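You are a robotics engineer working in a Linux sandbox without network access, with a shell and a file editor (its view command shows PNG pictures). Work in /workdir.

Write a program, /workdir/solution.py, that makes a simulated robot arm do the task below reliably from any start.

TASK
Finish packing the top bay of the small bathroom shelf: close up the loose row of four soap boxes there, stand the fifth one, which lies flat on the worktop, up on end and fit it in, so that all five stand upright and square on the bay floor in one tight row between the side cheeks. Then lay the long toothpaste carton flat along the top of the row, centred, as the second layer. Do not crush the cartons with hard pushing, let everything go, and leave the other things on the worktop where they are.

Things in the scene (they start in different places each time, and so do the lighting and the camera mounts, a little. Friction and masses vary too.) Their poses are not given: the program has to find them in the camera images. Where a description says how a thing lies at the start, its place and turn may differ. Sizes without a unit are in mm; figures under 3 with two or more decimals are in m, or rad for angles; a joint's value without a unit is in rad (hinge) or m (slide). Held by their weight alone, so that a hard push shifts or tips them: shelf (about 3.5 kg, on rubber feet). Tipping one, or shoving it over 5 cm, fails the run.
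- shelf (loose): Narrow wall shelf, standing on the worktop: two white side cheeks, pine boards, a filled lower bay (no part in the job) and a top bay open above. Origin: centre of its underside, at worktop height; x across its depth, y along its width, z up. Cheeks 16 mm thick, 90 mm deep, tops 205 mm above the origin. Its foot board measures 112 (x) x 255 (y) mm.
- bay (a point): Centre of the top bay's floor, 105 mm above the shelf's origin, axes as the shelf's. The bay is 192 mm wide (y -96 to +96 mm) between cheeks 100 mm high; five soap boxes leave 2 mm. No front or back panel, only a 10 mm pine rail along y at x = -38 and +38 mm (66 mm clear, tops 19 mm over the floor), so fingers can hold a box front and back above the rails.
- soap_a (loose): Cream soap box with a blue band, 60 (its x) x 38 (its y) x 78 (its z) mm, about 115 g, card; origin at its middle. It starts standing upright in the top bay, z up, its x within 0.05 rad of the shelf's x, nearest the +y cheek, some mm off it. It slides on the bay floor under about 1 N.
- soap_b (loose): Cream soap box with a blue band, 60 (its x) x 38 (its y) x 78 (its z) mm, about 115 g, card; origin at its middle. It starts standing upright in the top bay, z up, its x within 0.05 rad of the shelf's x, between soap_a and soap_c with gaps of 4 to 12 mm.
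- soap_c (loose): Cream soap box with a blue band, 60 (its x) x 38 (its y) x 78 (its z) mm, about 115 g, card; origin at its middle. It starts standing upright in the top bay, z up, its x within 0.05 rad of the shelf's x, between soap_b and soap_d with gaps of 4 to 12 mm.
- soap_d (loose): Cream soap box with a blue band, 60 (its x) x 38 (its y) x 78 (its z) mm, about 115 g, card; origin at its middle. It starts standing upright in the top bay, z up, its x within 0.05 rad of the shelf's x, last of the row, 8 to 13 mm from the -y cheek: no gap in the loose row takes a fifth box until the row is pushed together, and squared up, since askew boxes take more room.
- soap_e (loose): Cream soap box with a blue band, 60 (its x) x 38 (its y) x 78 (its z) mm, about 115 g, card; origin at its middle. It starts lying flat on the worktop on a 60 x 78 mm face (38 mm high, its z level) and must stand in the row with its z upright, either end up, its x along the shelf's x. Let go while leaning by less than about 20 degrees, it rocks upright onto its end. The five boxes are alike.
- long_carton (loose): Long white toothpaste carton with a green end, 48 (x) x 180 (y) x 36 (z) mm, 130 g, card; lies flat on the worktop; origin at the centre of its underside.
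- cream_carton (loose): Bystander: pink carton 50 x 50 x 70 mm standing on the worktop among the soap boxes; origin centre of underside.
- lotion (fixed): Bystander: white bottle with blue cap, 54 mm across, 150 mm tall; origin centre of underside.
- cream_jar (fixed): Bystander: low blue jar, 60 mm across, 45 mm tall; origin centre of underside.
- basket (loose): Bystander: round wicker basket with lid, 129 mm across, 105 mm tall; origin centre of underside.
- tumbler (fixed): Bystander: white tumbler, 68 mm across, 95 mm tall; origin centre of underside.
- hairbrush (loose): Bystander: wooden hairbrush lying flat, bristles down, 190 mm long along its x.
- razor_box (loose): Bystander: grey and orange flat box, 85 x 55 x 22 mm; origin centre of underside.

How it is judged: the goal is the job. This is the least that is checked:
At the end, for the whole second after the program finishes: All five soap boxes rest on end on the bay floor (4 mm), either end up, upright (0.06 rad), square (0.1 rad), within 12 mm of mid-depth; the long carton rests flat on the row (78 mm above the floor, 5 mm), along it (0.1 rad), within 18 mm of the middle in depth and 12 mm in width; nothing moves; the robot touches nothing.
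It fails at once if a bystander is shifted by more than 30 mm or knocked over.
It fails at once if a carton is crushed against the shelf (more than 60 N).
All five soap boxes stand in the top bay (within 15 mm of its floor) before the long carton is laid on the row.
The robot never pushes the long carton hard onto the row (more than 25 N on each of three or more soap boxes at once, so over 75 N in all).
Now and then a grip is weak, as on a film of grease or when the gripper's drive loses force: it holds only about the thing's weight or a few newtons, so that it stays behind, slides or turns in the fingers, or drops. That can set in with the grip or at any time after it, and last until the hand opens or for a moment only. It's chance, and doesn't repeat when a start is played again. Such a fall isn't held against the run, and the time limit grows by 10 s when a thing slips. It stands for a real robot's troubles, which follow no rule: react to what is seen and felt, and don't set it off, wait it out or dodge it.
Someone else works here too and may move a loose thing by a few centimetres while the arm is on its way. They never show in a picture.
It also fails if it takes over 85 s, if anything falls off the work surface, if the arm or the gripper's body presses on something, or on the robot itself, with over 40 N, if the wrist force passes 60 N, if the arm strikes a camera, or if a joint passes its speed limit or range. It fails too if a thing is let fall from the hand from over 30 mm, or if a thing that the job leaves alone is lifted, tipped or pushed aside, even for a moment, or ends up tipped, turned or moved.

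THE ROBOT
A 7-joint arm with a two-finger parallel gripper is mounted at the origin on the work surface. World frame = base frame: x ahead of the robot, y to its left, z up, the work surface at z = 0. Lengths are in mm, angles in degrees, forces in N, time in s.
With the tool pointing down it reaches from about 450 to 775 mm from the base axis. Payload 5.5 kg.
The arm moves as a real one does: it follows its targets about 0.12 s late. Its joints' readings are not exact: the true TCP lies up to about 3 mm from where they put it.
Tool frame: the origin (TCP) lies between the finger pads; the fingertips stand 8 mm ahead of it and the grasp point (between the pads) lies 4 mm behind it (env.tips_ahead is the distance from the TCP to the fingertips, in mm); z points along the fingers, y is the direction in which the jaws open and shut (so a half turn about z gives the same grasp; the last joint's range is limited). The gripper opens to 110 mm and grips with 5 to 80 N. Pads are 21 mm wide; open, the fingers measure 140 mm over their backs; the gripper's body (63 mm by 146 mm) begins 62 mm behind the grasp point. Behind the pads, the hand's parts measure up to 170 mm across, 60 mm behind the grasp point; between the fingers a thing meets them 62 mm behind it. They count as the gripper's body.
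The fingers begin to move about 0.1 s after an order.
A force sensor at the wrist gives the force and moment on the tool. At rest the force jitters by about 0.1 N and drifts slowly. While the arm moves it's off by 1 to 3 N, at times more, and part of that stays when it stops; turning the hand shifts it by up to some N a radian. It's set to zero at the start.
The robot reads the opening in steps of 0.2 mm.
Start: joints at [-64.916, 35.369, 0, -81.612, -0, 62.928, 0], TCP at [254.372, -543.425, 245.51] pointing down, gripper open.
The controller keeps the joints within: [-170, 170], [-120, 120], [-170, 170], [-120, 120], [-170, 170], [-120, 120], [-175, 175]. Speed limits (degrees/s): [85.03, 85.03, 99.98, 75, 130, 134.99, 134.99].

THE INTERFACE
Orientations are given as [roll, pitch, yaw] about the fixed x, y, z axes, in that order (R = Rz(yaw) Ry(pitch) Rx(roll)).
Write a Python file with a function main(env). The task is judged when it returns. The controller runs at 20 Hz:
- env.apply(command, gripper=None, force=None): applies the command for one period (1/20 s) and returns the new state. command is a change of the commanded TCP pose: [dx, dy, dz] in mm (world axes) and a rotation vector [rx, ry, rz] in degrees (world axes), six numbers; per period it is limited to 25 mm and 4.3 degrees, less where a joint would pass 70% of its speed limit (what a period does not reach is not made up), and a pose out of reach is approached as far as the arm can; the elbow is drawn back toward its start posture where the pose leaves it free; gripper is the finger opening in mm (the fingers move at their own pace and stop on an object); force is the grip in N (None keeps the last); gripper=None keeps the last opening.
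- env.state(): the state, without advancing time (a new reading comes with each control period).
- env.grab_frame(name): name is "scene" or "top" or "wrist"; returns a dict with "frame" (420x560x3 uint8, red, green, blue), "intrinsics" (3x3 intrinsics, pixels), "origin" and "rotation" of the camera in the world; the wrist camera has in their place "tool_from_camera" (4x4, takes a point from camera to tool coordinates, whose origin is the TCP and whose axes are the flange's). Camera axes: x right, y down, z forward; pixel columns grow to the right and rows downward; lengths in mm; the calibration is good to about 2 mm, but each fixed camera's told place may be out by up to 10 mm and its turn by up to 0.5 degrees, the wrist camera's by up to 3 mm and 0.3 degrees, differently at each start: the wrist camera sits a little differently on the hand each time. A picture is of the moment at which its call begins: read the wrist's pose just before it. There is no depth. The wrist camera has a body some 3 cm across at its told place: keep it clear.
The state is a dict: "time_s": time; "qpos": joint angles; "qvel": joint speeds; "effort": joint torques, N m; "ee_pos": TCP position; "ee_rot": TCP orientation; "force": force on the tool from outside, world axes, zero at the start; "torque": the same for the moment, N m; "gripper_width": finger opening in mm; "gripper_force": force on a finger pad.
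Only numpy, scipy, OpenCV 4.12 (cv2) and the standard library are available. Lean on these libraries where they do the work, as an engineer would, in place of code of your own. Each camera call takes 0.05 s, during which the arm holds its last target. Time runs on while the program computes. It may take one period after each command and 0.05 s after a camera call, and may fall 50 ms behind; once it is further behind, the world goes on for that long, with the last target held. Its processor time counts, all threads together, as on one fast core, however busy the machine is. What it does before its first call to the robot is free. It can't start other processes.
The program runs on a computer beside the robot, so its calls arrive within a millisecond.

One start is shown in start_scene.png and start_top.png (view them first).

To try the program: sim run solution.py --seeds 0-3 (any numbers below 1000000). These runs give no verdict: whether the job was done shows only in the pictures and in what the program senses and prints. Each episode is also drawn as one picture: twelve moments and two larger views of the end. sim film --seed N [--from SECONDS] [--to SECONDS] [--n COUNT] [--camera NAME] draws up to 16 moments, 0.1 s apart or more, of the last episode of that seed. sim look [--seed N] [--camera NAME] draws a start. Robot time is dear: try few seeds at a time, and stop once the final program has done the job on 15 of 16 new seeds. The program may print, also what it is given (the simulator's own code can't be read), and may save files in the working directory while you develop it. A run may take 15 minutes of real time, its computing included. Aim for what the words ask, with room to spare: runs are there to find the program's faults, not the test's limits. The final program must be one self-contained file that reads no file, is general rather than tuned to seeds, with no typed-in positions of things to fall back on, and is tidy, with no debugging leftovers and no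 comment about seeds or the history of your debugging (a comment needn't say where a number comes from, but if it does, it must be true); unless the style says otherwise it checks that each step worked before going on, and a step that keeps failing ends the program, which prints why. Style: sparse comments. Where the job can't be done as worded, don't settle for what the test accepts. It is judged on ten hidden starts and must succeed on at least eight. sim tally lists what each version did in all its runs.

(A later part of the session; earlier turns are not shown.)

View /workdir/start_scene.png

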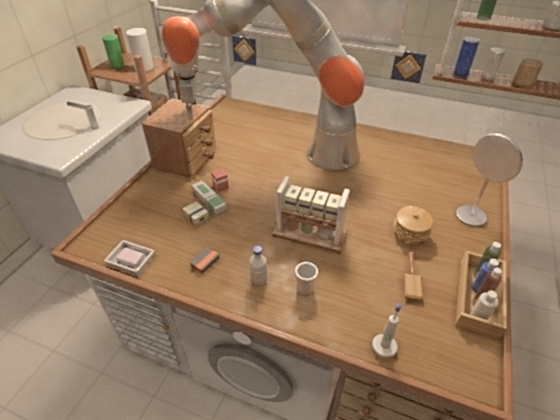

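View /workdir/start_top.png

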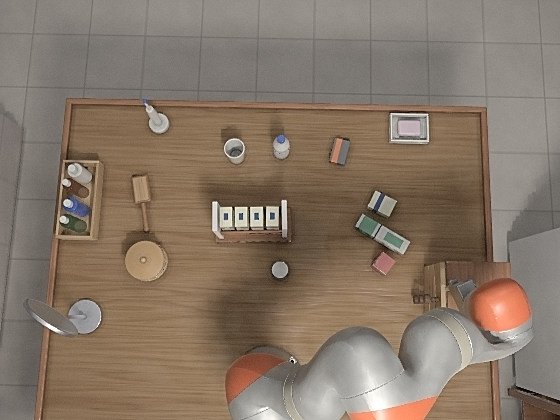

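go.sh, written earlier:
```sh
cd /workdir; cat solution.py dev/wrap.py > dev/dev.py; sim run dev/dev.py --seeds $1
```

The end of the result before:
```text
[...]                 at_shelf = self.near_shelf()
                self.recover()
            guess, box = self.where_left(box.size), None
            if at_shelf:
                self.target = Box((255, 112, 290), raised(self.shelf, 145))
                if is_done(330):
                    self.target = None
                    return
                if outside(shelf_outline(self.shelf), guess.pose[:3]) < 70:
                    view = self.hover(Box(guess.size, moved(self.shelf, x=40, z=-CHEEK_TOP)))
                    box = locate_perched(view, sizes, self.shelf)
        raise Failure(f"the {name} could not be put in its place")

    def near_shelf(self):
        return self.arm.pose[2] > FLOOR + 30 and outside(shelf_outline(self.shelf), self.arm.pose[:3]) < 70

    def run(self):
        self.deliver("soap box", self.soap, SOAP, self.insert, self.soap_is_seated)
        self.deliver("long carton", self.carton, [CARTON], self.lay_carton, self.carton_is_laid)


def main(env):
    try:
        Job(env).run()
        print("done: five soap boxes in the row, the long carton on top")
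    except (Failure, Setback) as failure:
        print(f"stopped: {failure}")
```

```bash
cd /workdir && cat dev/util.py dev/t11.py dev/go.sh; cat dev/show.py; bash dev/go.sh 205 2>&1 | tail -20; ls dev/d | tail -3
```

```text
import pickle,sys,time
def mkview(f,err=np.zeros(3),block=True):
    if 'origin' in f: return View(f['frame'],f['intrinsics'],Rotation.from_euler('xyz',f['rotation'],degrees=True).as_matrix(),f['origin']),None
    s=f['state'];R=Rotation.from_euler('xyz',s['ee_rot'],degrees=True).as_matrix();T=f['tool_from_camera']
    tool=np.r_[s['ee_pos'],np.degrees(np.arctan2(R[0,1],-R[1,1]))%360,np.degrees(np.arctan2(R[2,0],-R[2,2]))]
    return View(f['frame'],f['intrinsics'],R@T[:3,:3],s['ee_pos']+R@(T[:3,3]-err),hand_blockers(tool,s['gripper_width']) if block else []),tool
def draw(v,boxes,k=2):
    im=cv2.resize(np.uint8(v.image[...,::-1]),None,fx=k,fy=k,interpolation=cv2.INTER_CUBIC)
    for b in boxes:
        if b is None: continue
        P=to_world(b.pose,visible_edges(b,v.eye))[0]
        for u in v.project(P[v.sees(P)]): cv2.circle(im,tuple(np.rint(((u+.5)*k-.5)*4).astype(int)),3,(0,0,255),-1,cv2.LINE_AA,2)
    return im
np.set_printoptions(precision=2,suppress=True,linewidth=170)
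exec(open('solution.py').read().replace("    return pose(change) if match > least_match else None","    M.append(round(match,2));return pose(change) if match > least_match else None"));exec(open('dev/util.py').read())
for r in (2,5,6,7,8,9,11,13,15,17):
    log,fr=pickle.load(open('dev/d/r%03d.pk'%r,'rb'));M=[]
    v,tool=mkview(fr[2],block=False);err=camera_error(v,tool,fr[2]['state']['gripper_width'])
    sh,pl=locate_shelf(mkview(fr[3],err)[0],survey_shelf(mkview(fr[0])[0]));neg=[];far=[]
    for d in((35,0,0),(-35,10,5),(0,35,-6),(20,-30,0)):
        s2,_=locate_shelf(mkview(fr[3],err)[0],moved(sh,x=d[0],y=d[1])+(0,0,0,d[2],0));far.append(None if s2 is None else round(float(np.abs(s2-sh).max()),1))
    M=[]
    for f in fr[3:]:
        if f['name']!='wrist':continue
        v,tool=mkview(f,err);loc=to_local(sh,tool[:3]);w=f['state']['gripper_width']
        if np.abs(loc[:2]).max()>45 or abs(tool[4])>5 or not(w>100 and tool[2]>290 or abs(w-48)<2):continue
        if w<50:
            v.blockers.append(Box((183,51,39),moved(tool,z=-1)));k=len(M)
            for d in((15,0),(-15,0),(0,15),(25,-20),(-30,10)):
                p=moved(sh,x=d[0],y=d[1]);s2=fit_shelf(v,p,.72);neg.append(bool(s2 is None or np.abs(cheeks(s2)[0].pose-cheeks(p)[0].pose).max()>4))
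            del M[k:];fit_shelf(v,sh)
        else: locate_shelf(v,sh)
    print(r,sh,pl,M,'moved prior ->',far,'moved flagged',neg)
cd /workdir; cat solution.py dev/wrap.py > dev/dev.py; sim run dev/dev.py --seeds $1
import pickle,sys,cv2,numpy as np
np.set_printoptions(precision=1,suppress=True,linewidth=170)
log,fr=pickle.load(open('dev/d/r%03d.pk'%int(sys.argv[1]),'rb'))
for r in sys.argv[2:]:
  a,b=map(float,r.split('-'));print()
  for c,g,f,s in log:
    if a<s['time_s']<b: print('%.2f'%s['time_s'],c[:3],s['ee_pos'],s['force'],s['torque']*10,'%.1f %.1f'%(s['gripper_width'],s['gripper_force']))
I=[]
for f in fr[3:]:
    im=f['frame'][...,::-1].copy();cv2.putText(im,'%.1f'%f['state']['time_s'],(5,30),0,1,(0,255,255),2);I.append(cv2.resize(im,None,fx=.8,fy=.8,interpolation=cv2.INTER_AREA))
while len(I)%4:I.append(I[0]*0)
cv2.imwrite('m.png',np.vstack([np.hstack(I[i:i+4]) for i in range(0,len(I),4)]))
seed 205: ran (78.62 s, 1.37 s of it while the program computed)
  peaks (forces smoothed over 0.04 s; joint_speed as a share of its limit): {'wrist_N': 14.08, 'joint_speed': 0.59}; upsets: ['soap_e was moved 21 mm at 4.2 s']
  printed:
    35.2 soap box: the soap box does not go into the gap
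    54.4 soap box: seated, row at [-76.  -37.9   0.2  38.5  77. ] mm
    61.7 long carton: the shelf is no longer where it was seen
    77.3 long carton: off centre by 0.5 mm along and -1.4 mm across, turned -0.4 degrees
    77.3 done: five soap boxes in the row, the long carton on top
    /workdir/dev/d/r018.pk
seed 205 drawn, picture: /workdir/pics/film_31_205.png
1 run
r016.pk
r017.pk
r018.pk
```

```bash
cd /workdir && python3 dev/show.py 18 24-36 | awk 'NR%2==0'
```

View /workdir/m.png

```text
24.01 [0. 0. 0.] [485.5 358.6  54. ] [0.  0.2 0.2] [0.1 0.  0.2] 67.3 0.0
24.11 [0. 0. 0.] [485.5 358.6  54. ] [0.3 0.2 0. ] [ 0.2 -0.1  0.1] 63.2 0.0
24.21 [0. 0. 0.] [485.5 358.6  54. ] [0.3 0.3 0.4] [ 0.2 -0.   0.1] 59.8 20.0
24.31 [0. 0. 0.] [485.5 358.6  54. ] [-0.   0.5  0.1] [0.4 0.1 0.1] 59.8 20.0
24.41 [0.  0.  2.5] [485.5 358.6  54.1] [ 0.6  0.9 -1.4] [ 1.2 -0.6  0.1] 59.8 20.0
24.51 [0.  0.  6.7] [485.3 358.5  57.5] [ 0.5 -0.3 -3.5] [ 0.1 -0.   0.2] 59.8 20.0
24.61 [0.  0.  1.7] [485.4 358.6  66.8] [-0.2  0.5  0.3] [0.1 0.1 0.1] 59.8 20.0
24.71 [0. 0. 0.] [485.6 358.7  72.6] [ 0.6  0.2 -0.4] [ 0.1 -0.1  0.2] 59.8 20.0
24.81 [0. 0. 0.] [485.5 358.6  73.8] [ 0.3  0.5 -1.1] [0.  0.1 0.1] 59.8 20.0
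24.96 [0.  0.  4.7] [485.4 358.5  74.8] [ 0.2  0.4 -3.4] [ 0.1 -0.   0.2] 59.8 20.0
25.06 [0.  0.  9.4] [485.3 358.5  81.9] [ 0.6  0.5 -4. ] [ 0.2 -0.2  0.2] 59.8 20.0
25.16 [ 0.   0.  14.1] [485.3 358.5  97.9] [ 0.5  0.6 -4.7] [ 0.3 -0.   0.1] 59.8 20.0
25.26 [ 0.4 -1.5 15.5] [485.5 358.5 123.1] [-0.1  0.8 -2.8] [0.4 0.  0.1] 59.8 20.0
25.36 [ 1.  -4.4 13.4] [486.2 356.7 153.1] [-0.2  1.3 -0.9] [1.3 0.1 0.1] 59.8 20.0
25.46 [ 1.6 -7.4 11.4] [487.9 349.6 180.9] [-0.6  2.  -0.4] [1.3 0.3 0. ] 59.8 20.0
25.56 [  2.  -10.3   9.4] [490.7 336.7 204.9] [-0.2  2.  -0.5] [1.3 0.2 0.1] 59.8 20.0
25.66 [  1.6 -10.2   9.4] [494.3 318.4 225.3] [ 0.1  1.3 -1.6] [ 0.4 -0.1  0.1] 59.8 20.0
25.76 [  1.2 -10.1   8.6] [497.7 298.3 244.3] [ 0.4  0.9 -2.6] [ 0.2 -0.3  0.2] 59.8 20.0
25.86 [  0.8 -10.1   5.9] [500.4 278.  261.7] [ 0.4  1.  -1.3] [ 0.2 -0.3  0.2] 59.8 20.0
25.96 [  0.4 -10.    3.3] [502.3 257.8 275. ] [1.  2.4 0. ] [ 0.2 -0.2  0.2] 59.8 20.0
26.06 [ 0.1 -9.9  0.6] [503.4 237.7 283.2] [0.6 2.9 0.3] [ 0.1 -0.2  0.3] 59.8 20.0
26.16 [-0.3 -9.7  0. ] [503.7 217.9 286.3] [ 0.1  0.  -0.5] [ 0.2 -0.2  0.2] 59.8 20.0
26.26 [-0.7 -9.6  0. ] [503.3 198.3 286.9] [ 0.3  2.3 -1.8] [ 0.1 -0.2  0.3] 59.8 20.0
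26.36 [-1.  -9.5  0. ] [502.1 179.  287. ] [ 0.6  0.6 -2. ] [ 0.2 -0.3  0.2] 59.8 20.0
26.46 [-1.4 -9.3  0. ] [500.2 160.  287. ] [-1.2  1.1 -0.9] [ 0.2 -0.   0.3] 59.8 20.0
26.56 [-1.7 -9.1  0. ] [497.7 141.3 287. ] [-1.1  1.2 -1.2] [ 0.1 -0.1  0.3] 59.8 20.0
26.66 [-2.1 -8.9  0. ] [494.4 123.  287. ] [-0.7 -0.2 -2.1] [ 0.3 -0.2  0.4] 59.8 20.0
26.76 [-2.4 -8.7  0. ] [490.5 105.  287. ] [-0.2  0.6 -0.9] [ 0.2 -0.   0.5] 59.8 20.0
26.86 [-2.7 -8.5  0. ] [486.   87.4 287. ] [ 0.4 -0.1 -1.7] [ 0.2 -0.1  0.3] 59.8 20.0
26.96 [-3.  -8.3  0. ] [480.8  70.3 287. ] [-0.6  2.3 -0.8] [ 0.1 -0.1  0.3] 59.8 20.0
27.06 [-3.2 -8.1  0. ] [475.1  53.6 287. ] [ 0.1  1.  -1.6] [ 0.1 -0.3  0.4] 59.8 20.0
27.16 [-2.4 -5.7 -1.7] [469.   37.7 286.3] [-1.3 -0.4 -1.4] [-0.5  0.3  0.5] 59.8 20.0
27.26 [-1.5 -3.4 -1.7] [463.7  25.1 283.6] [-0.5 -0.  -0.5] [-0.6  0.3  0.5] 59.8 20.0
27.36 [-0.5 -1.1 -1.7] [460.1  16.9 280.3] [-0.8 -1.  -1.1] [-0.7  0.3  0.5] 59.8 20.0
27.46 [0. 0. 0.] [458.4  13.3 277. ] [-1.1  0.  -1.8] [-0.3  0.1  0.3] 59.8 20.0
27.56 [0. 0. 0.] [458.   12.5 275.3] [-1.   0.7 -1.8] [0.1 0.1 0.4] 59.8 20.0
27.71 [-0.  -0.1 -3.3] [458.   12.4 274.3] [-0.8  1.  -0.3] [ 0.2 -0.   0.4] 59.8 20.0
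27.81 [-0. -0. -2.] [458.   12.3 269.9] [-0.6  1.  -1.3] [0.2 0.  0.3] 59.8 20.0
27.91 [0. 0. 0.] [457.9  12.2 265.4] [-0.7  1.1 -1.9] [0.3 0.1 0.3] 59.8 20.0
28.01 [0. 0. 0.] [457.9  12.2 264.2] [-0.8  0.8 -1.4] [0.1 0.  0.3] 59.8 20.0
28.11 [ 0.   0.  -0.8] [457.9  12.2 263.7] [-0.7  0.8 -0.9] [ 0.1 -0.1  0.3] 59.8 20.0
28.21 [ 0.   0.  -0.8] [457.9  12.2 262.5] [-0.8  0.7 -1.1] [0.2 0.  0.3] 59.8 20.0
28.31 [ 0.   0.  -0.8] [457.9  12.2 261. ] [-1.1  0.7 -1.6] [0.2 0.1 0.4] 59.8 20.0
28.41 [ 0.   0.  -0.8] [457.9  12.2 259.6] [-0.9  0.9 -1.2] [ 0.2 -0.1  0.4] 59.8 20.0
28.51 [ 0.   0.  -0.8] [457.9  12.2 258.1] [-0.6  1.2 -1.6] [ 0.2 -0.1  0.3] 59.8 20.0
28.61 [ 0.   0.  -0.8] [457.9  12.2 256.6] [-0.6  1.1 -0.9] [ 0.3 -0.1  0.4] 59.8 20.0
28.71 [ 0.   0.  -0.2] [457.9  12.2 255.1] [-0.6  0.8 -1.6] [ 0.4 -0.1  0.3] 59.8 20.0
28.81 [ 0.   0.  -1.2] [457.9  12.2 253.7] [-0.6  0.8 -0.9] [ 0.3 -0.1  0.2] 59.8 20.0
28.91 [ 0.   0.  -1.2] [457.9  12.2 251.6] [-0.7  0.8 -1.2] [ 0.2 -0.   0.3] 59.8 20.0
29.01 [ 0.   0.  -1.2] [457.9  12.2 249.1] [-1.1  1.  -1.1] [ 0.2 -0.1  0.3] 59.8 20.0
29.11 [0. 0. 0.] [457.9  12.2 246.9] [-0.7  1.  -1.8] [0.3 0.1 0.3] 59.8 20.0
29.21 [0. 0. 0.] [457.9  12.2 246.1] [-0.8  1.1 -1.6] [0.1 0.1 0.3] 59.8 20.0
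29.31 [0. 0. 0.] [457.9  12.2 246. ] [-0.6  0.9 -1.3] [ 0.1 -0.1  0.4] 59.8 20.0
29.41 [-0.  -0.2  0. ] [457.9  12.2 246. ] [-0.6  1.  -1. ] [0.2 0.  0.4] 59.8 20.0
29.51 [-0.  -0.2  0. ] [457.9  11.9 246. ] [-0.8  0.9 -1.2] [ 0.2 -0.   0.3] 59.8 20.0
29.61 [-0.  -0.2  0. ] [457.8  11.5 246. ] [-0.5  1.  -1.3] [ 0.4 -0.1  0.4] 59.8 20.0
29.71 [-0.  -0.2  0. ] [457.7  11.  246. ] [-0.8  0.7 -1.5] [ 0.2 -0.   0.4] 59.8 20.0
29.81 [-0.  -0.2  0. ] [457.6  10.5 246. ] [-0.9  0.9 -1.5] [0.1 0.1 0.3] 59.8 20.0
29.91 [-0.  -0.2  0. ] [457.6  10.  246. ] [-0.7  1.2 -1. ] [ 0.9 -0.1  0.3] 59.8 20.0
30.01 [-0.  -0.2  0. ] [457.5   9.5 246. ] [-0.8  1.2 -1.5] [ 0.9 -0.1  0.3] 59.8 20.0
30.11 [-0.  -0.2  0. ] [457.4   9.  246. ] [-0.5  1.3 -1.1] [ 1.1 -0.1  0.3] 59.8 20.0
30.21 [-0.  -0.2  0. ] [457.3   8.5 246. ] [-0.9  1.1 -1.1] [ 1.  -0.1  0.4] 59.8 20.0
30.31 [-0.  -0.2  0. ] [457.2   8.1 246. ] [-0.7  1.1 -1. ] [ 1.  -0.1  0.4] 59.8 20.0
30.41 [-0.  -0.2  0. ] [457.2   7.6 246. ] [-0.8  1.7 -1.3] [ 1.1 -0.2  0.5] 59.8 20.0
30.51 [0. 0. 0.] [457.1   7.1 246. ] [-0.7  1.2 -1.1] [ 1.  -0.1  0.4] 59.8 20.0
30.61 [0. 0. 0.] [457.1   6.8 246. ] [-0.7  1.3 -1.1] [ 1.1 -0.1  0.4] 59.8 20.0
30.71 [0.  0.  6.6] [456.9   6.8 247.3] [-0.8  0.9 -4. ] [ 0.1 -0.   0.2] 59.8 20.0
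30.81 [0.3 1.8 5.8] [457.    7.4 256.4] [-0.6 -0.6 -2.4] [-0.4  0.2  0.3] 59.8 20.0
30.91 [0.3 1.8 2.5] [457.7  10.1 268.8] [-1.5  0.2 -0.3] [0.  0.1 0.3] 59.8 20.0
31.01 [ 0.   0.1 -2.4] [458.4  13.5 275.9] [-0.6  1.2  1.3] [0.6 0.  0.4] 59.8 20.0
31.11 [0. 0. 0.] [458.5  15.3 275.5] [-0.8  0.8 -1.8] [0.3 0.1 0.4] 59.8 20.0
31.56 [-0.  -0.2 -1.7] [458.5  15.6 274.9] [-0.7  0.3 -0.4] [0.1 0.2 0.4] 59.8 20.0
31.66 [-0.1 -0.3 -3.6] [458.5  15.3 272.6] [-0.3  0.8 -0.5] [0.1 0.  0.4] 59.8 20.0
31.76 [-0.  -0.  -0.3] [458.3  14.9 267.2] [-1.   1.4 -2.1] [1.1 0.  0.3] 59.8 20.0
31.86 [0. 0. 0.] [458.3  14.8 264.6] [-0.8  0.7 -1.2] [ 1.2 -0.   0.3] 59.8 20.0
31.96 [ 0.   0.  -0.8] [458.3  14.7 264.1] [-0.8  0.7 -1. ] [ 1.1 -0.2  0.3] 59.8 20.0
32.06 [ 0.   0.  -0.8] [458.3  14.6 263.2] [-0.7  1.1 -1. ] [ 1.2 -0.2  0.3] 59.8 20.0
32.16 [ 0.   0.  -0.8] [458.3  14.6 261.9] [-0.8  1.  -1.6] [ 1.2 -0.1  0.2] 59.8 20.0
32.26 [ 0.   0.  -0.8] [458.3  14.6 260.4] [-0.8  1.1 -0.9] [ 1.  -0.2  0.3] 59.8 20.0
32.36 [ 0.   0.  -0.8] [458.3  14.6 258.9] [-0.6  0.9 -1.3] [ 1.1 -0.   0.3] 59.8 20.0
32.46 [ 0.   0.  -0.8] [458.3  14.6 257.4] [-0.6  0.9 -1.3] [ 1.1 -0.1  0.3] 59.8 20.0
32.56 [ 0.   0.  -0.8] [458.3  14.6 255.9] [-0.6  0.8 -1.4] [ 1.2 -0.2  0.4] 59.8 20.0
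32.66 [ 0.   0.  -1.2] [458.3  14.6 254.5] [-1.   0.9 -1.1] [ 1.  -0.   0.5] 59.8 20.0
32.76 [ 0.   0.  -1.2] [458.3  14.6 252.8] [-0.8  1.  -1. ] [1.2 0.  0.4] 59.8 20.0
32.86 [ 0.   0.  -1.2] [458.3  14.6 250.4] [-0.9  1.2 -1.1] [ 1.2 -0.2  0.4] 59.8 20.0
32.96 [ 0.   0.  -0.5] [458.3  14.6 248. ] [-0.9  0.8 -1.4] [ 1.  -0.1  0.4] 59.8 20.0
33.06 [0. 0. 0.] [458.3  14.6 246.4] [-0.9  0.6 -1.8] [ 1.1 -0.1  0.2] 59.8 20.0
33.16 [0. 0. 0.] [458.3  14.6 246.1] [-0.5  0.7 -1.3] [ 1.2 -0.2  0.3] 59.8 20.0
33.26 [0. 0. 0.] [458.3  14.6 246.1] [-0.7  1.  -1.2] [ 1.2 -0.1  0.3] 59.8 20.0
33.36 [-0.  -0.2  0. ] [458.3  14.5 246. ] [-0.5  0.8 -1.3] [ 1.3 -0.1  0.4] 59.8 20.0
33.46 [-0.  -0.2  0. ] [458.2  14.1 246. ] [-0.8  1.2 -1.1] [ 1.1 -0.2  0.3] 59.8 20.0
33.56 [-0.  -0.2  0. ] [458.2  13.7 246. ] [-0.8  1.1 -1.4] [ 1.1 -0.2  0.3] 59.8 20.0
33.66 [-0.  -0.2  0. ] [458.1  13.2 246. ] [-0.8  0.8 -1.2] [ 1.1 -0.1  0.2] 59.8 20.0
33.76 [-0.  -0.2  0. ] [458.   12.7 246. ] [-0.5  1.1 -1.3] [ 1.3 -0.1  0.2] 59.8 20.0
33.86 [-0.  -0.2  0. ] [457.9  12.2 246. ] [-0.7  1.1 -1.2] [ 1.2 -0.2  0.3] 59.8 20.0
33.96 [-0.  -0.2  0. ] [457.8  11.7 246. ] [-0.9  1.1 -1.5] [ 1.1 -0.1  0.4] 59.8 20.0
34.06 [-0.  -0.2  0. ] [457.8  11.2 246. ] [-0.7  0.8 -1.4] [ 1.2 -0.1  0.3] 59.8 20.0
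34.16 [-0.  -0.2  0. ] [457.7  10.7 246. ] [-0.5  1.3 -1.6] [ 1.1 -0.3  0.3] 59.8 20.0
34.26 [-0.  -0.2  0. ] [457.6  10.2 246. ] [-0.7  1.1 -1.3] [ 1.1 -0.1  0.3] 59.8 20.0
34.36 [-0.  -0.2  0. ] [457.5   9.7 246. ] [-0.7  1.2 -1.3] [ 1.2 -0.2  0.5] 59.8 20.0
34.46 [-0.  -0.2  0. ] [457.4   9.2 246. ] [-0.9  0.8 -1.4] [ 1.2 -0.1  0.4] 59.8 20.0
34.56 [-0.  -0.2  0. ] [457.4   8.8 246. ] [-1.1  1.3 -1.3] [ 2.1 -0.3  0.3] 59.8 20.0
34.66 [-0.  -0.2  0. ] [457.3   8.3 246. ] [-0.7  1.3 -1.1] [ 2.  -0.3  0.3] 59.8 20.0
34.76 [-0.  -0.2  0. ] [457.2   7.8 246.1] [-0.9  1.6 -1.1] [ 2.1 -0.3  0.5] 59.8 20.0
34.86 [-0.  -0.2  0. ] [457.1   7.3 246.1] [-0.6  1.3 -1.1] [ 2.  -0.3  0.2] 59.8 20.0
34.96 [-0.  -0.2  0. ] [457.    6.8 246.1] [-0.7  1.2 -1.1] [ 2.  -0.3  0.4] 59.8 20.0
35.06 [-0.  -0.2  0. ] [457.    6.3 246. ] [-0.5  1.2 -1.1] [ 2.1 -0.3  0.4] 59.8 20.0
35.16 [0. 0. 0.] [456.9   5.9 246.1] [-0.4  1.2 -1.1] [ 2.1 -0.4  0.4] 59.8 20.0
35.26 [0.  0.  2.4] [456.8   5.8 246.1] [-0.7  1.2 -2.5] [ 1.9 -0.4  0.3] 59.8 20.0
35.36 [ 0.3 -1.2  5.9] [456.7   5.7 249.5] [-0.9  1.8 -3.4] [1.3 0.1 0.3] 59.8 20.0
35.46 [ 1.3 -5.8  5.9] [457.4   3.6 258.7] [-1.   3.  -1.7] [3.1 0.1 0.3] 59.8 20.0
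35.56 [  2.  -10.4   5.9] [459.6  -5.4 270. ] [-1.2  2.5 -1.2] [2.7 0.3 0.3] 59.8 20.0
35.66 [  2.3 -14.1  -1.4] [463.5 -23.2 280.3] [-0.4  4.   1.9] [2.4 0.  0.4] 59.8 20.0
35.76 [  1.6 -14.   -5.9] [468.  -48.5 281.7] [0.8 0.8 1.6] [ 1.3 -0.3  0.4] 59.8 20.0
35.86 [  0.6 -13.5  -7.1] [471.5 -76.1 273.2] [-0.9 -0.1  1.5] [ 0.9 -0.3  0.4] 59.8 20.0
35.96 [ -0.3 -13.9  -6.3] [ 473.2 -103.3  260.1] [-0.4  1.7 -0.6] [ 1.1 -0.4  0.4] 59.8 20.0
```

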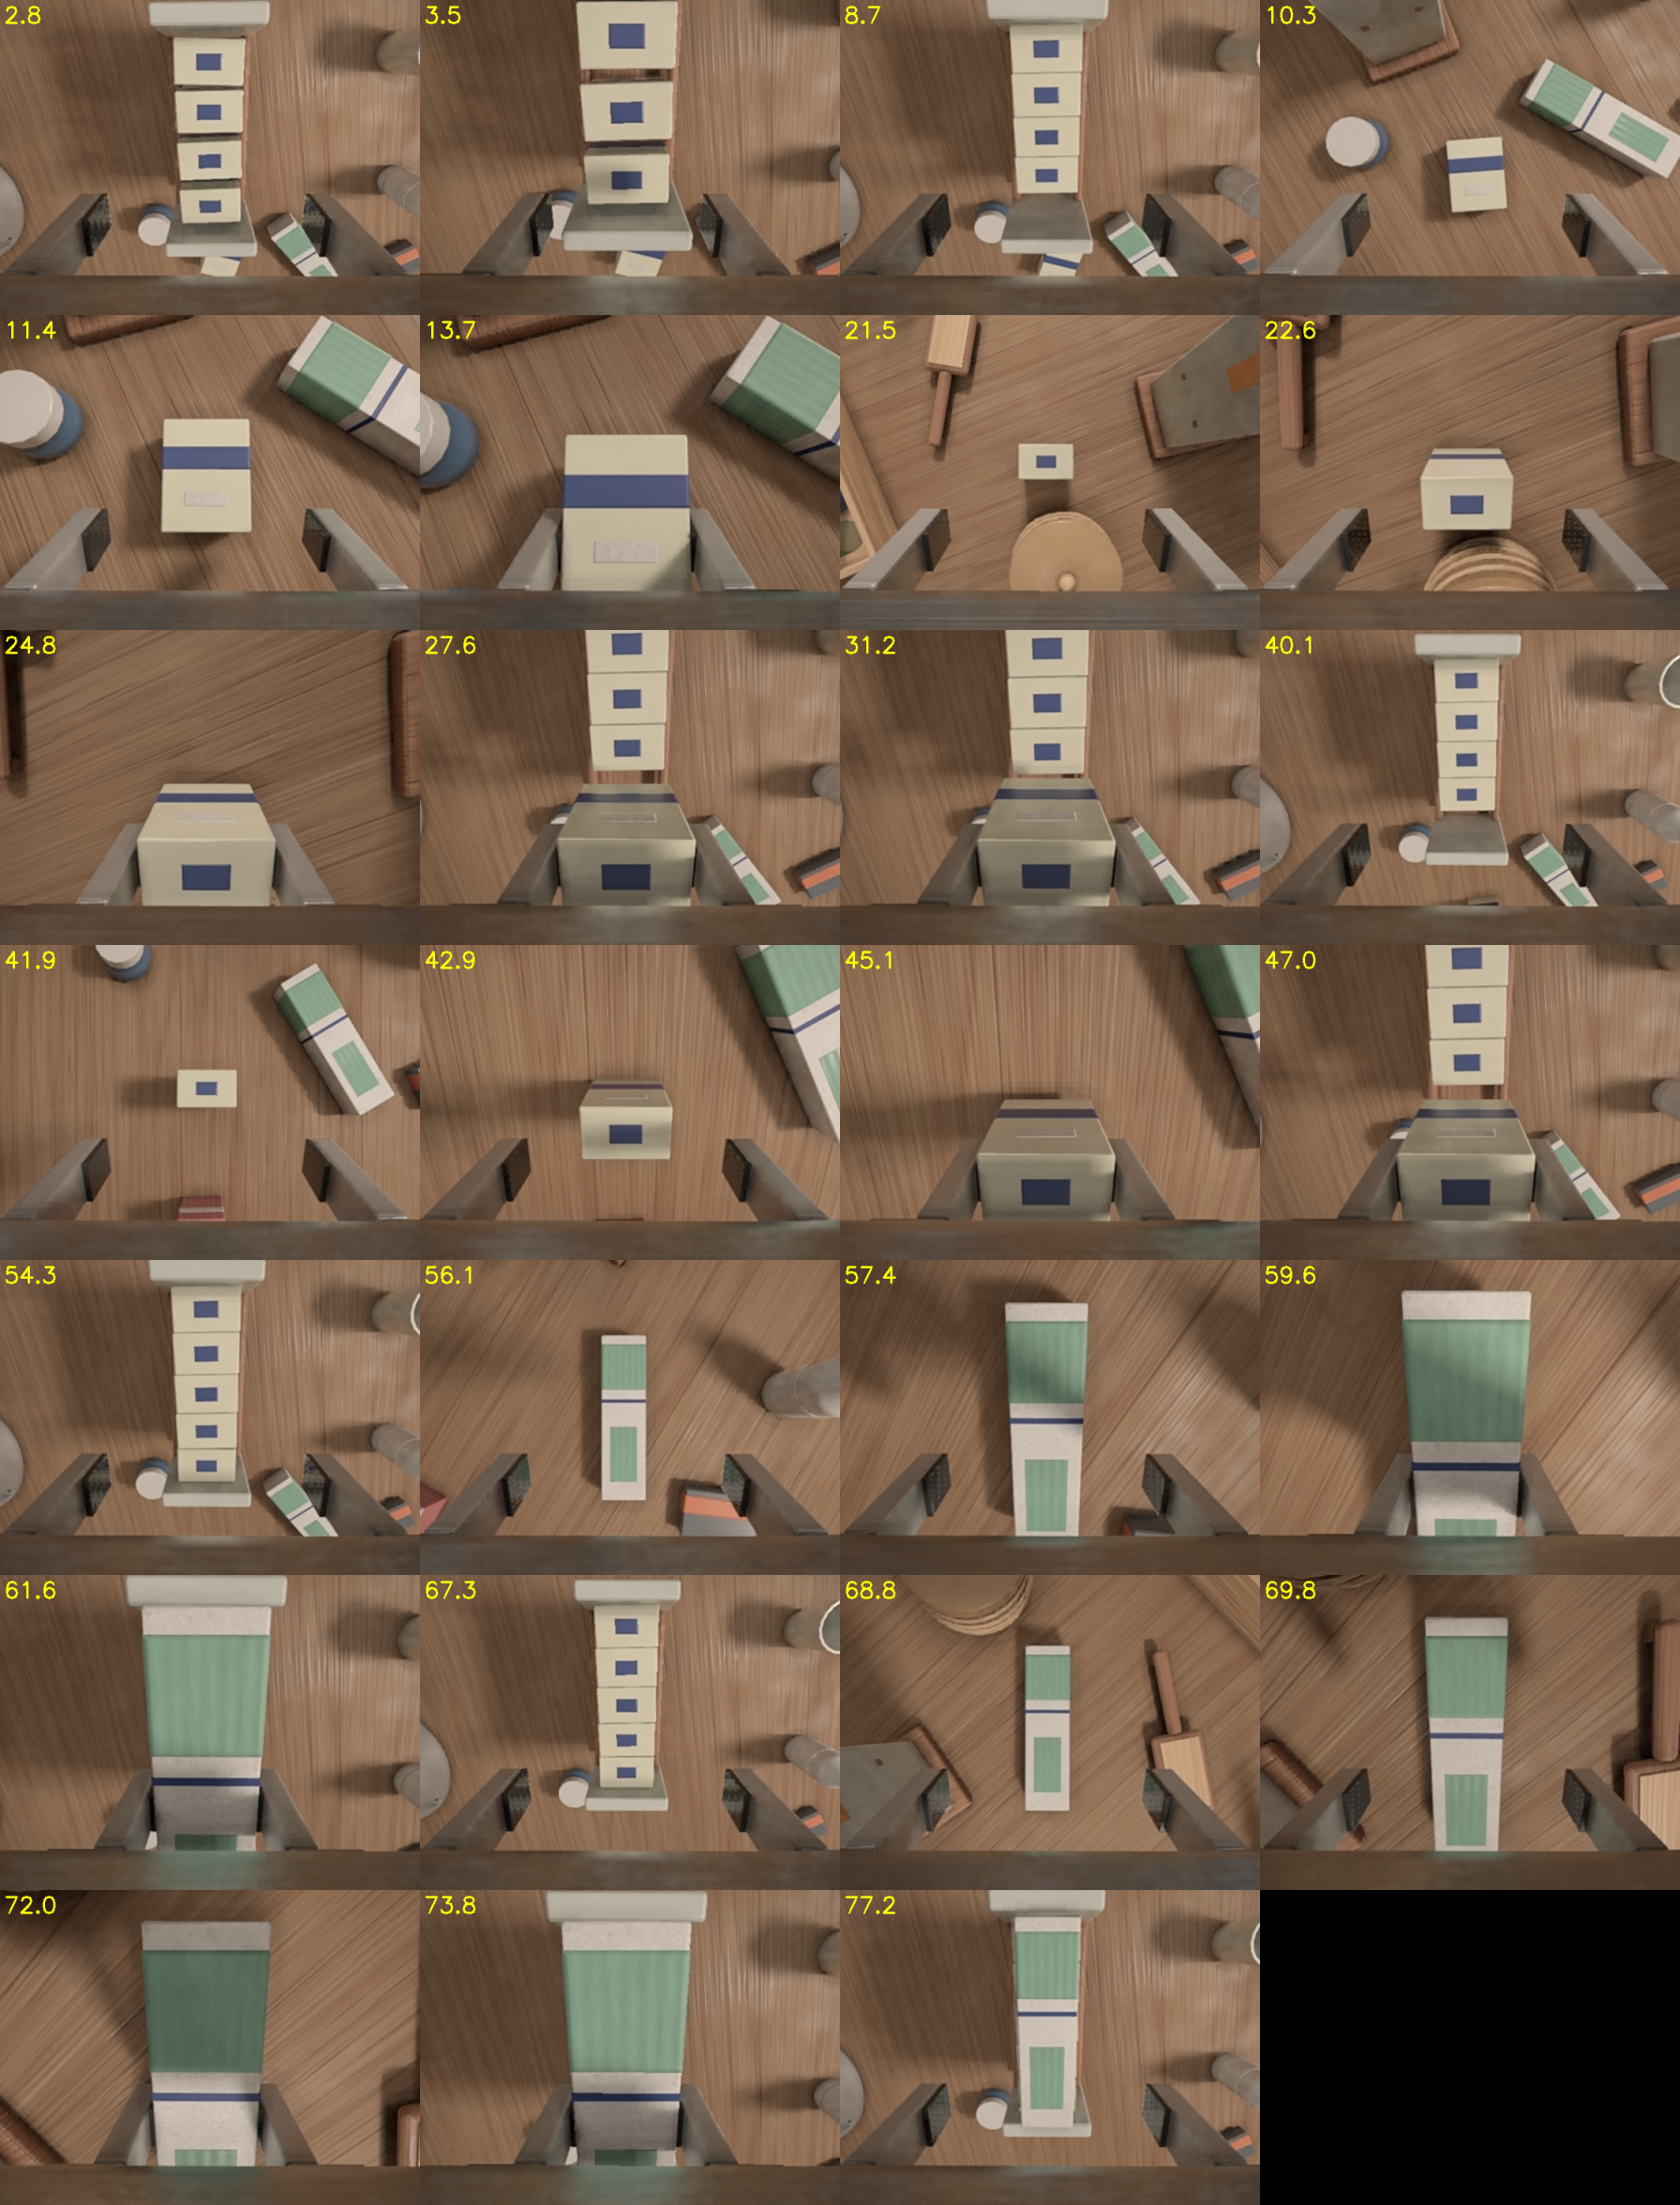

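```bash
cd /workdir && cat > dev/t12.py <<'E'
exec(open('solution.py').read().replace("    return pose(change) if match > least_match else None","    M.append((round(match,2),change));return pose(change) if match > least_match else None"));exec(open('dev/util.py').read())
I=[]
for r in (2,5,6,7,8,9,11,13,15,17,18):
    log,fr=pickle.load(open('dev/d/r%03d.pk'%r,'rb'));M=[]
    v,tool=mkview(fr[2],block=False);err=camera_error(v,tool,fr[2]['state']['gripper_width'])
    sh,pl=locate_shelf(mkview(fr[3],err)[0],survey_shelf(mkview(fr[0])[0]))
    for f in fr[3:]:
        if f['name']!='wrist':continue
        v,tool=mkview(f,err);loc=to_local(sh,tool[:3]);w=f['state']['gripper_width']
        if np.abs(loc[:2]).max()>45 or abs(tool[4])>5 or not(w>100 and tool[2]>290 or abs(w-48)<2):continue
        if w<50:
            v.blockers.append(Box((183,51,39),moved(tool,z=-1)));M=[]
            s2=fit_shelf(v,sh,0);print(r,f['state']['time_s'],M,to_local(cheeks(sh)[0].pose,cheeks(s2)[0].pose[:3]))
            if r>=15:I.append(draw(v,cheeks(sh))[:300])
        else:
            s,_=locate_shelf(v,sh); sh=sh if s is None else s
cv2.imwrite('m.png',np.vstack(I))
E
python3 dev/t12.py; sim tally | tail -30
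```

View /workdir/m.png

```text
5 45.5583 [(0.98, array([ 0.52, -0.41, -0.24]))] [ 0.27 -1.04  0.  ]
6 40.8417 [(0.91, array([-0.42, -0.61, -0.16]))] [0.6  0.15 0.  ]
7 43.625 [(1.0, array([0.68, 0.04, 0.3 ]))] [-0.18 -0.11  0.  ]
8 61.7167 [(1.0, array([-1.01,  0.68, -0.44]))] [-0.55  0.28  0.  ]
9 64.0583 [(0.98, array([ 0.07, -0.04, -0.05]))] [ 0.05 -0.14  0.  ]
11 53.3083 [(0.95, array([-0.86, -0.37, -0.17]))] [0.49 0.5  0.  ]
13 46.1333 [(0.96, array([2.35, 1.32, 1.54]))] [-0.96  0.29  0.  ]
17 43.5083 [(0.96, array([-2.02,  1.  , -0.98]))] [-0.76  0.34  0.  ]
18 61.625 [(0.62, array([-0.49,  0.07,  0.04]))] [0.01 0.56 0.  ]
18 73.8083 [(0.75, array([-0.45,  0.45,  0.09]))] [-0.37  0.69  0.  ]
versions 1-4: 6 runs
version 5, dev/dev.py: 4 runs, on seeds 1,3-5; peak wrist force 15 N, highest fall 0 mm, largest shift of a thing to be left alone 0 mm
version 6, dev/devi.py: 1 runs, on seeds 6; peak wrist force 9 N, highest fall 149 mm, largest shift of a thing to be left alone 0 mm
version 7, dev/devi.py: 1 runs, on seeds 7; peak wrist force 14 N, highest fall 100 mm, largest shift of a thing to be left alone 0 mm
version 8, dev/devi.py: 1 runs, on seeds 6; peak wrist force 10 N, highest fall 178 mm, largest shift of a thing to be left alone 0 mm
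version 9, dev/devi.py: 1 runs, on seeds 8; peak wrist force 13 N, highest fall 0 mm, largest shift of a thing to be left alone 0 mm
version 10, dev/devi.py: 1 runs, on seeds 2; peak wrist force 12 N, highest fall 10 mm, largest shift of a thing to be left alone 0 mm
version 11, dev/devi.py: 1 runs, on seeds 3; peak wrist force 13 N, highest fall 25 mm, largest shift of a thing to be left alone 0 mm
version 12, dev/devi.py: 1 runs, on seeds 2; peak wrist force 14 N, highest fall 8 mm, largest shift of a thing to be left alone 0 mm
version 13, solution.py: 4 runs, on seeds 100-103; peak wrist force 15 N, highest fall 0 mm, largest shift of a thing to be left alone 0 mm
version 14, dev/dev.py: 1 runs, on seeds 102; peak wrist force 14 N, highest fall 0 mm, largest shift of a thing to be left alone 0 mm
version 15, solution.py as it stands: 8 runs, on seeds 200-207; peak wrist force 17 N, highest fall 0 mm, largest shift of a thing to be left alone 0 mm
version 16, dev/dev.py: 1 runs, on seeds 205; peak wrist force 14 N, highest fall 0 mm, largest shift of a thing to be left alone 0 mm
```

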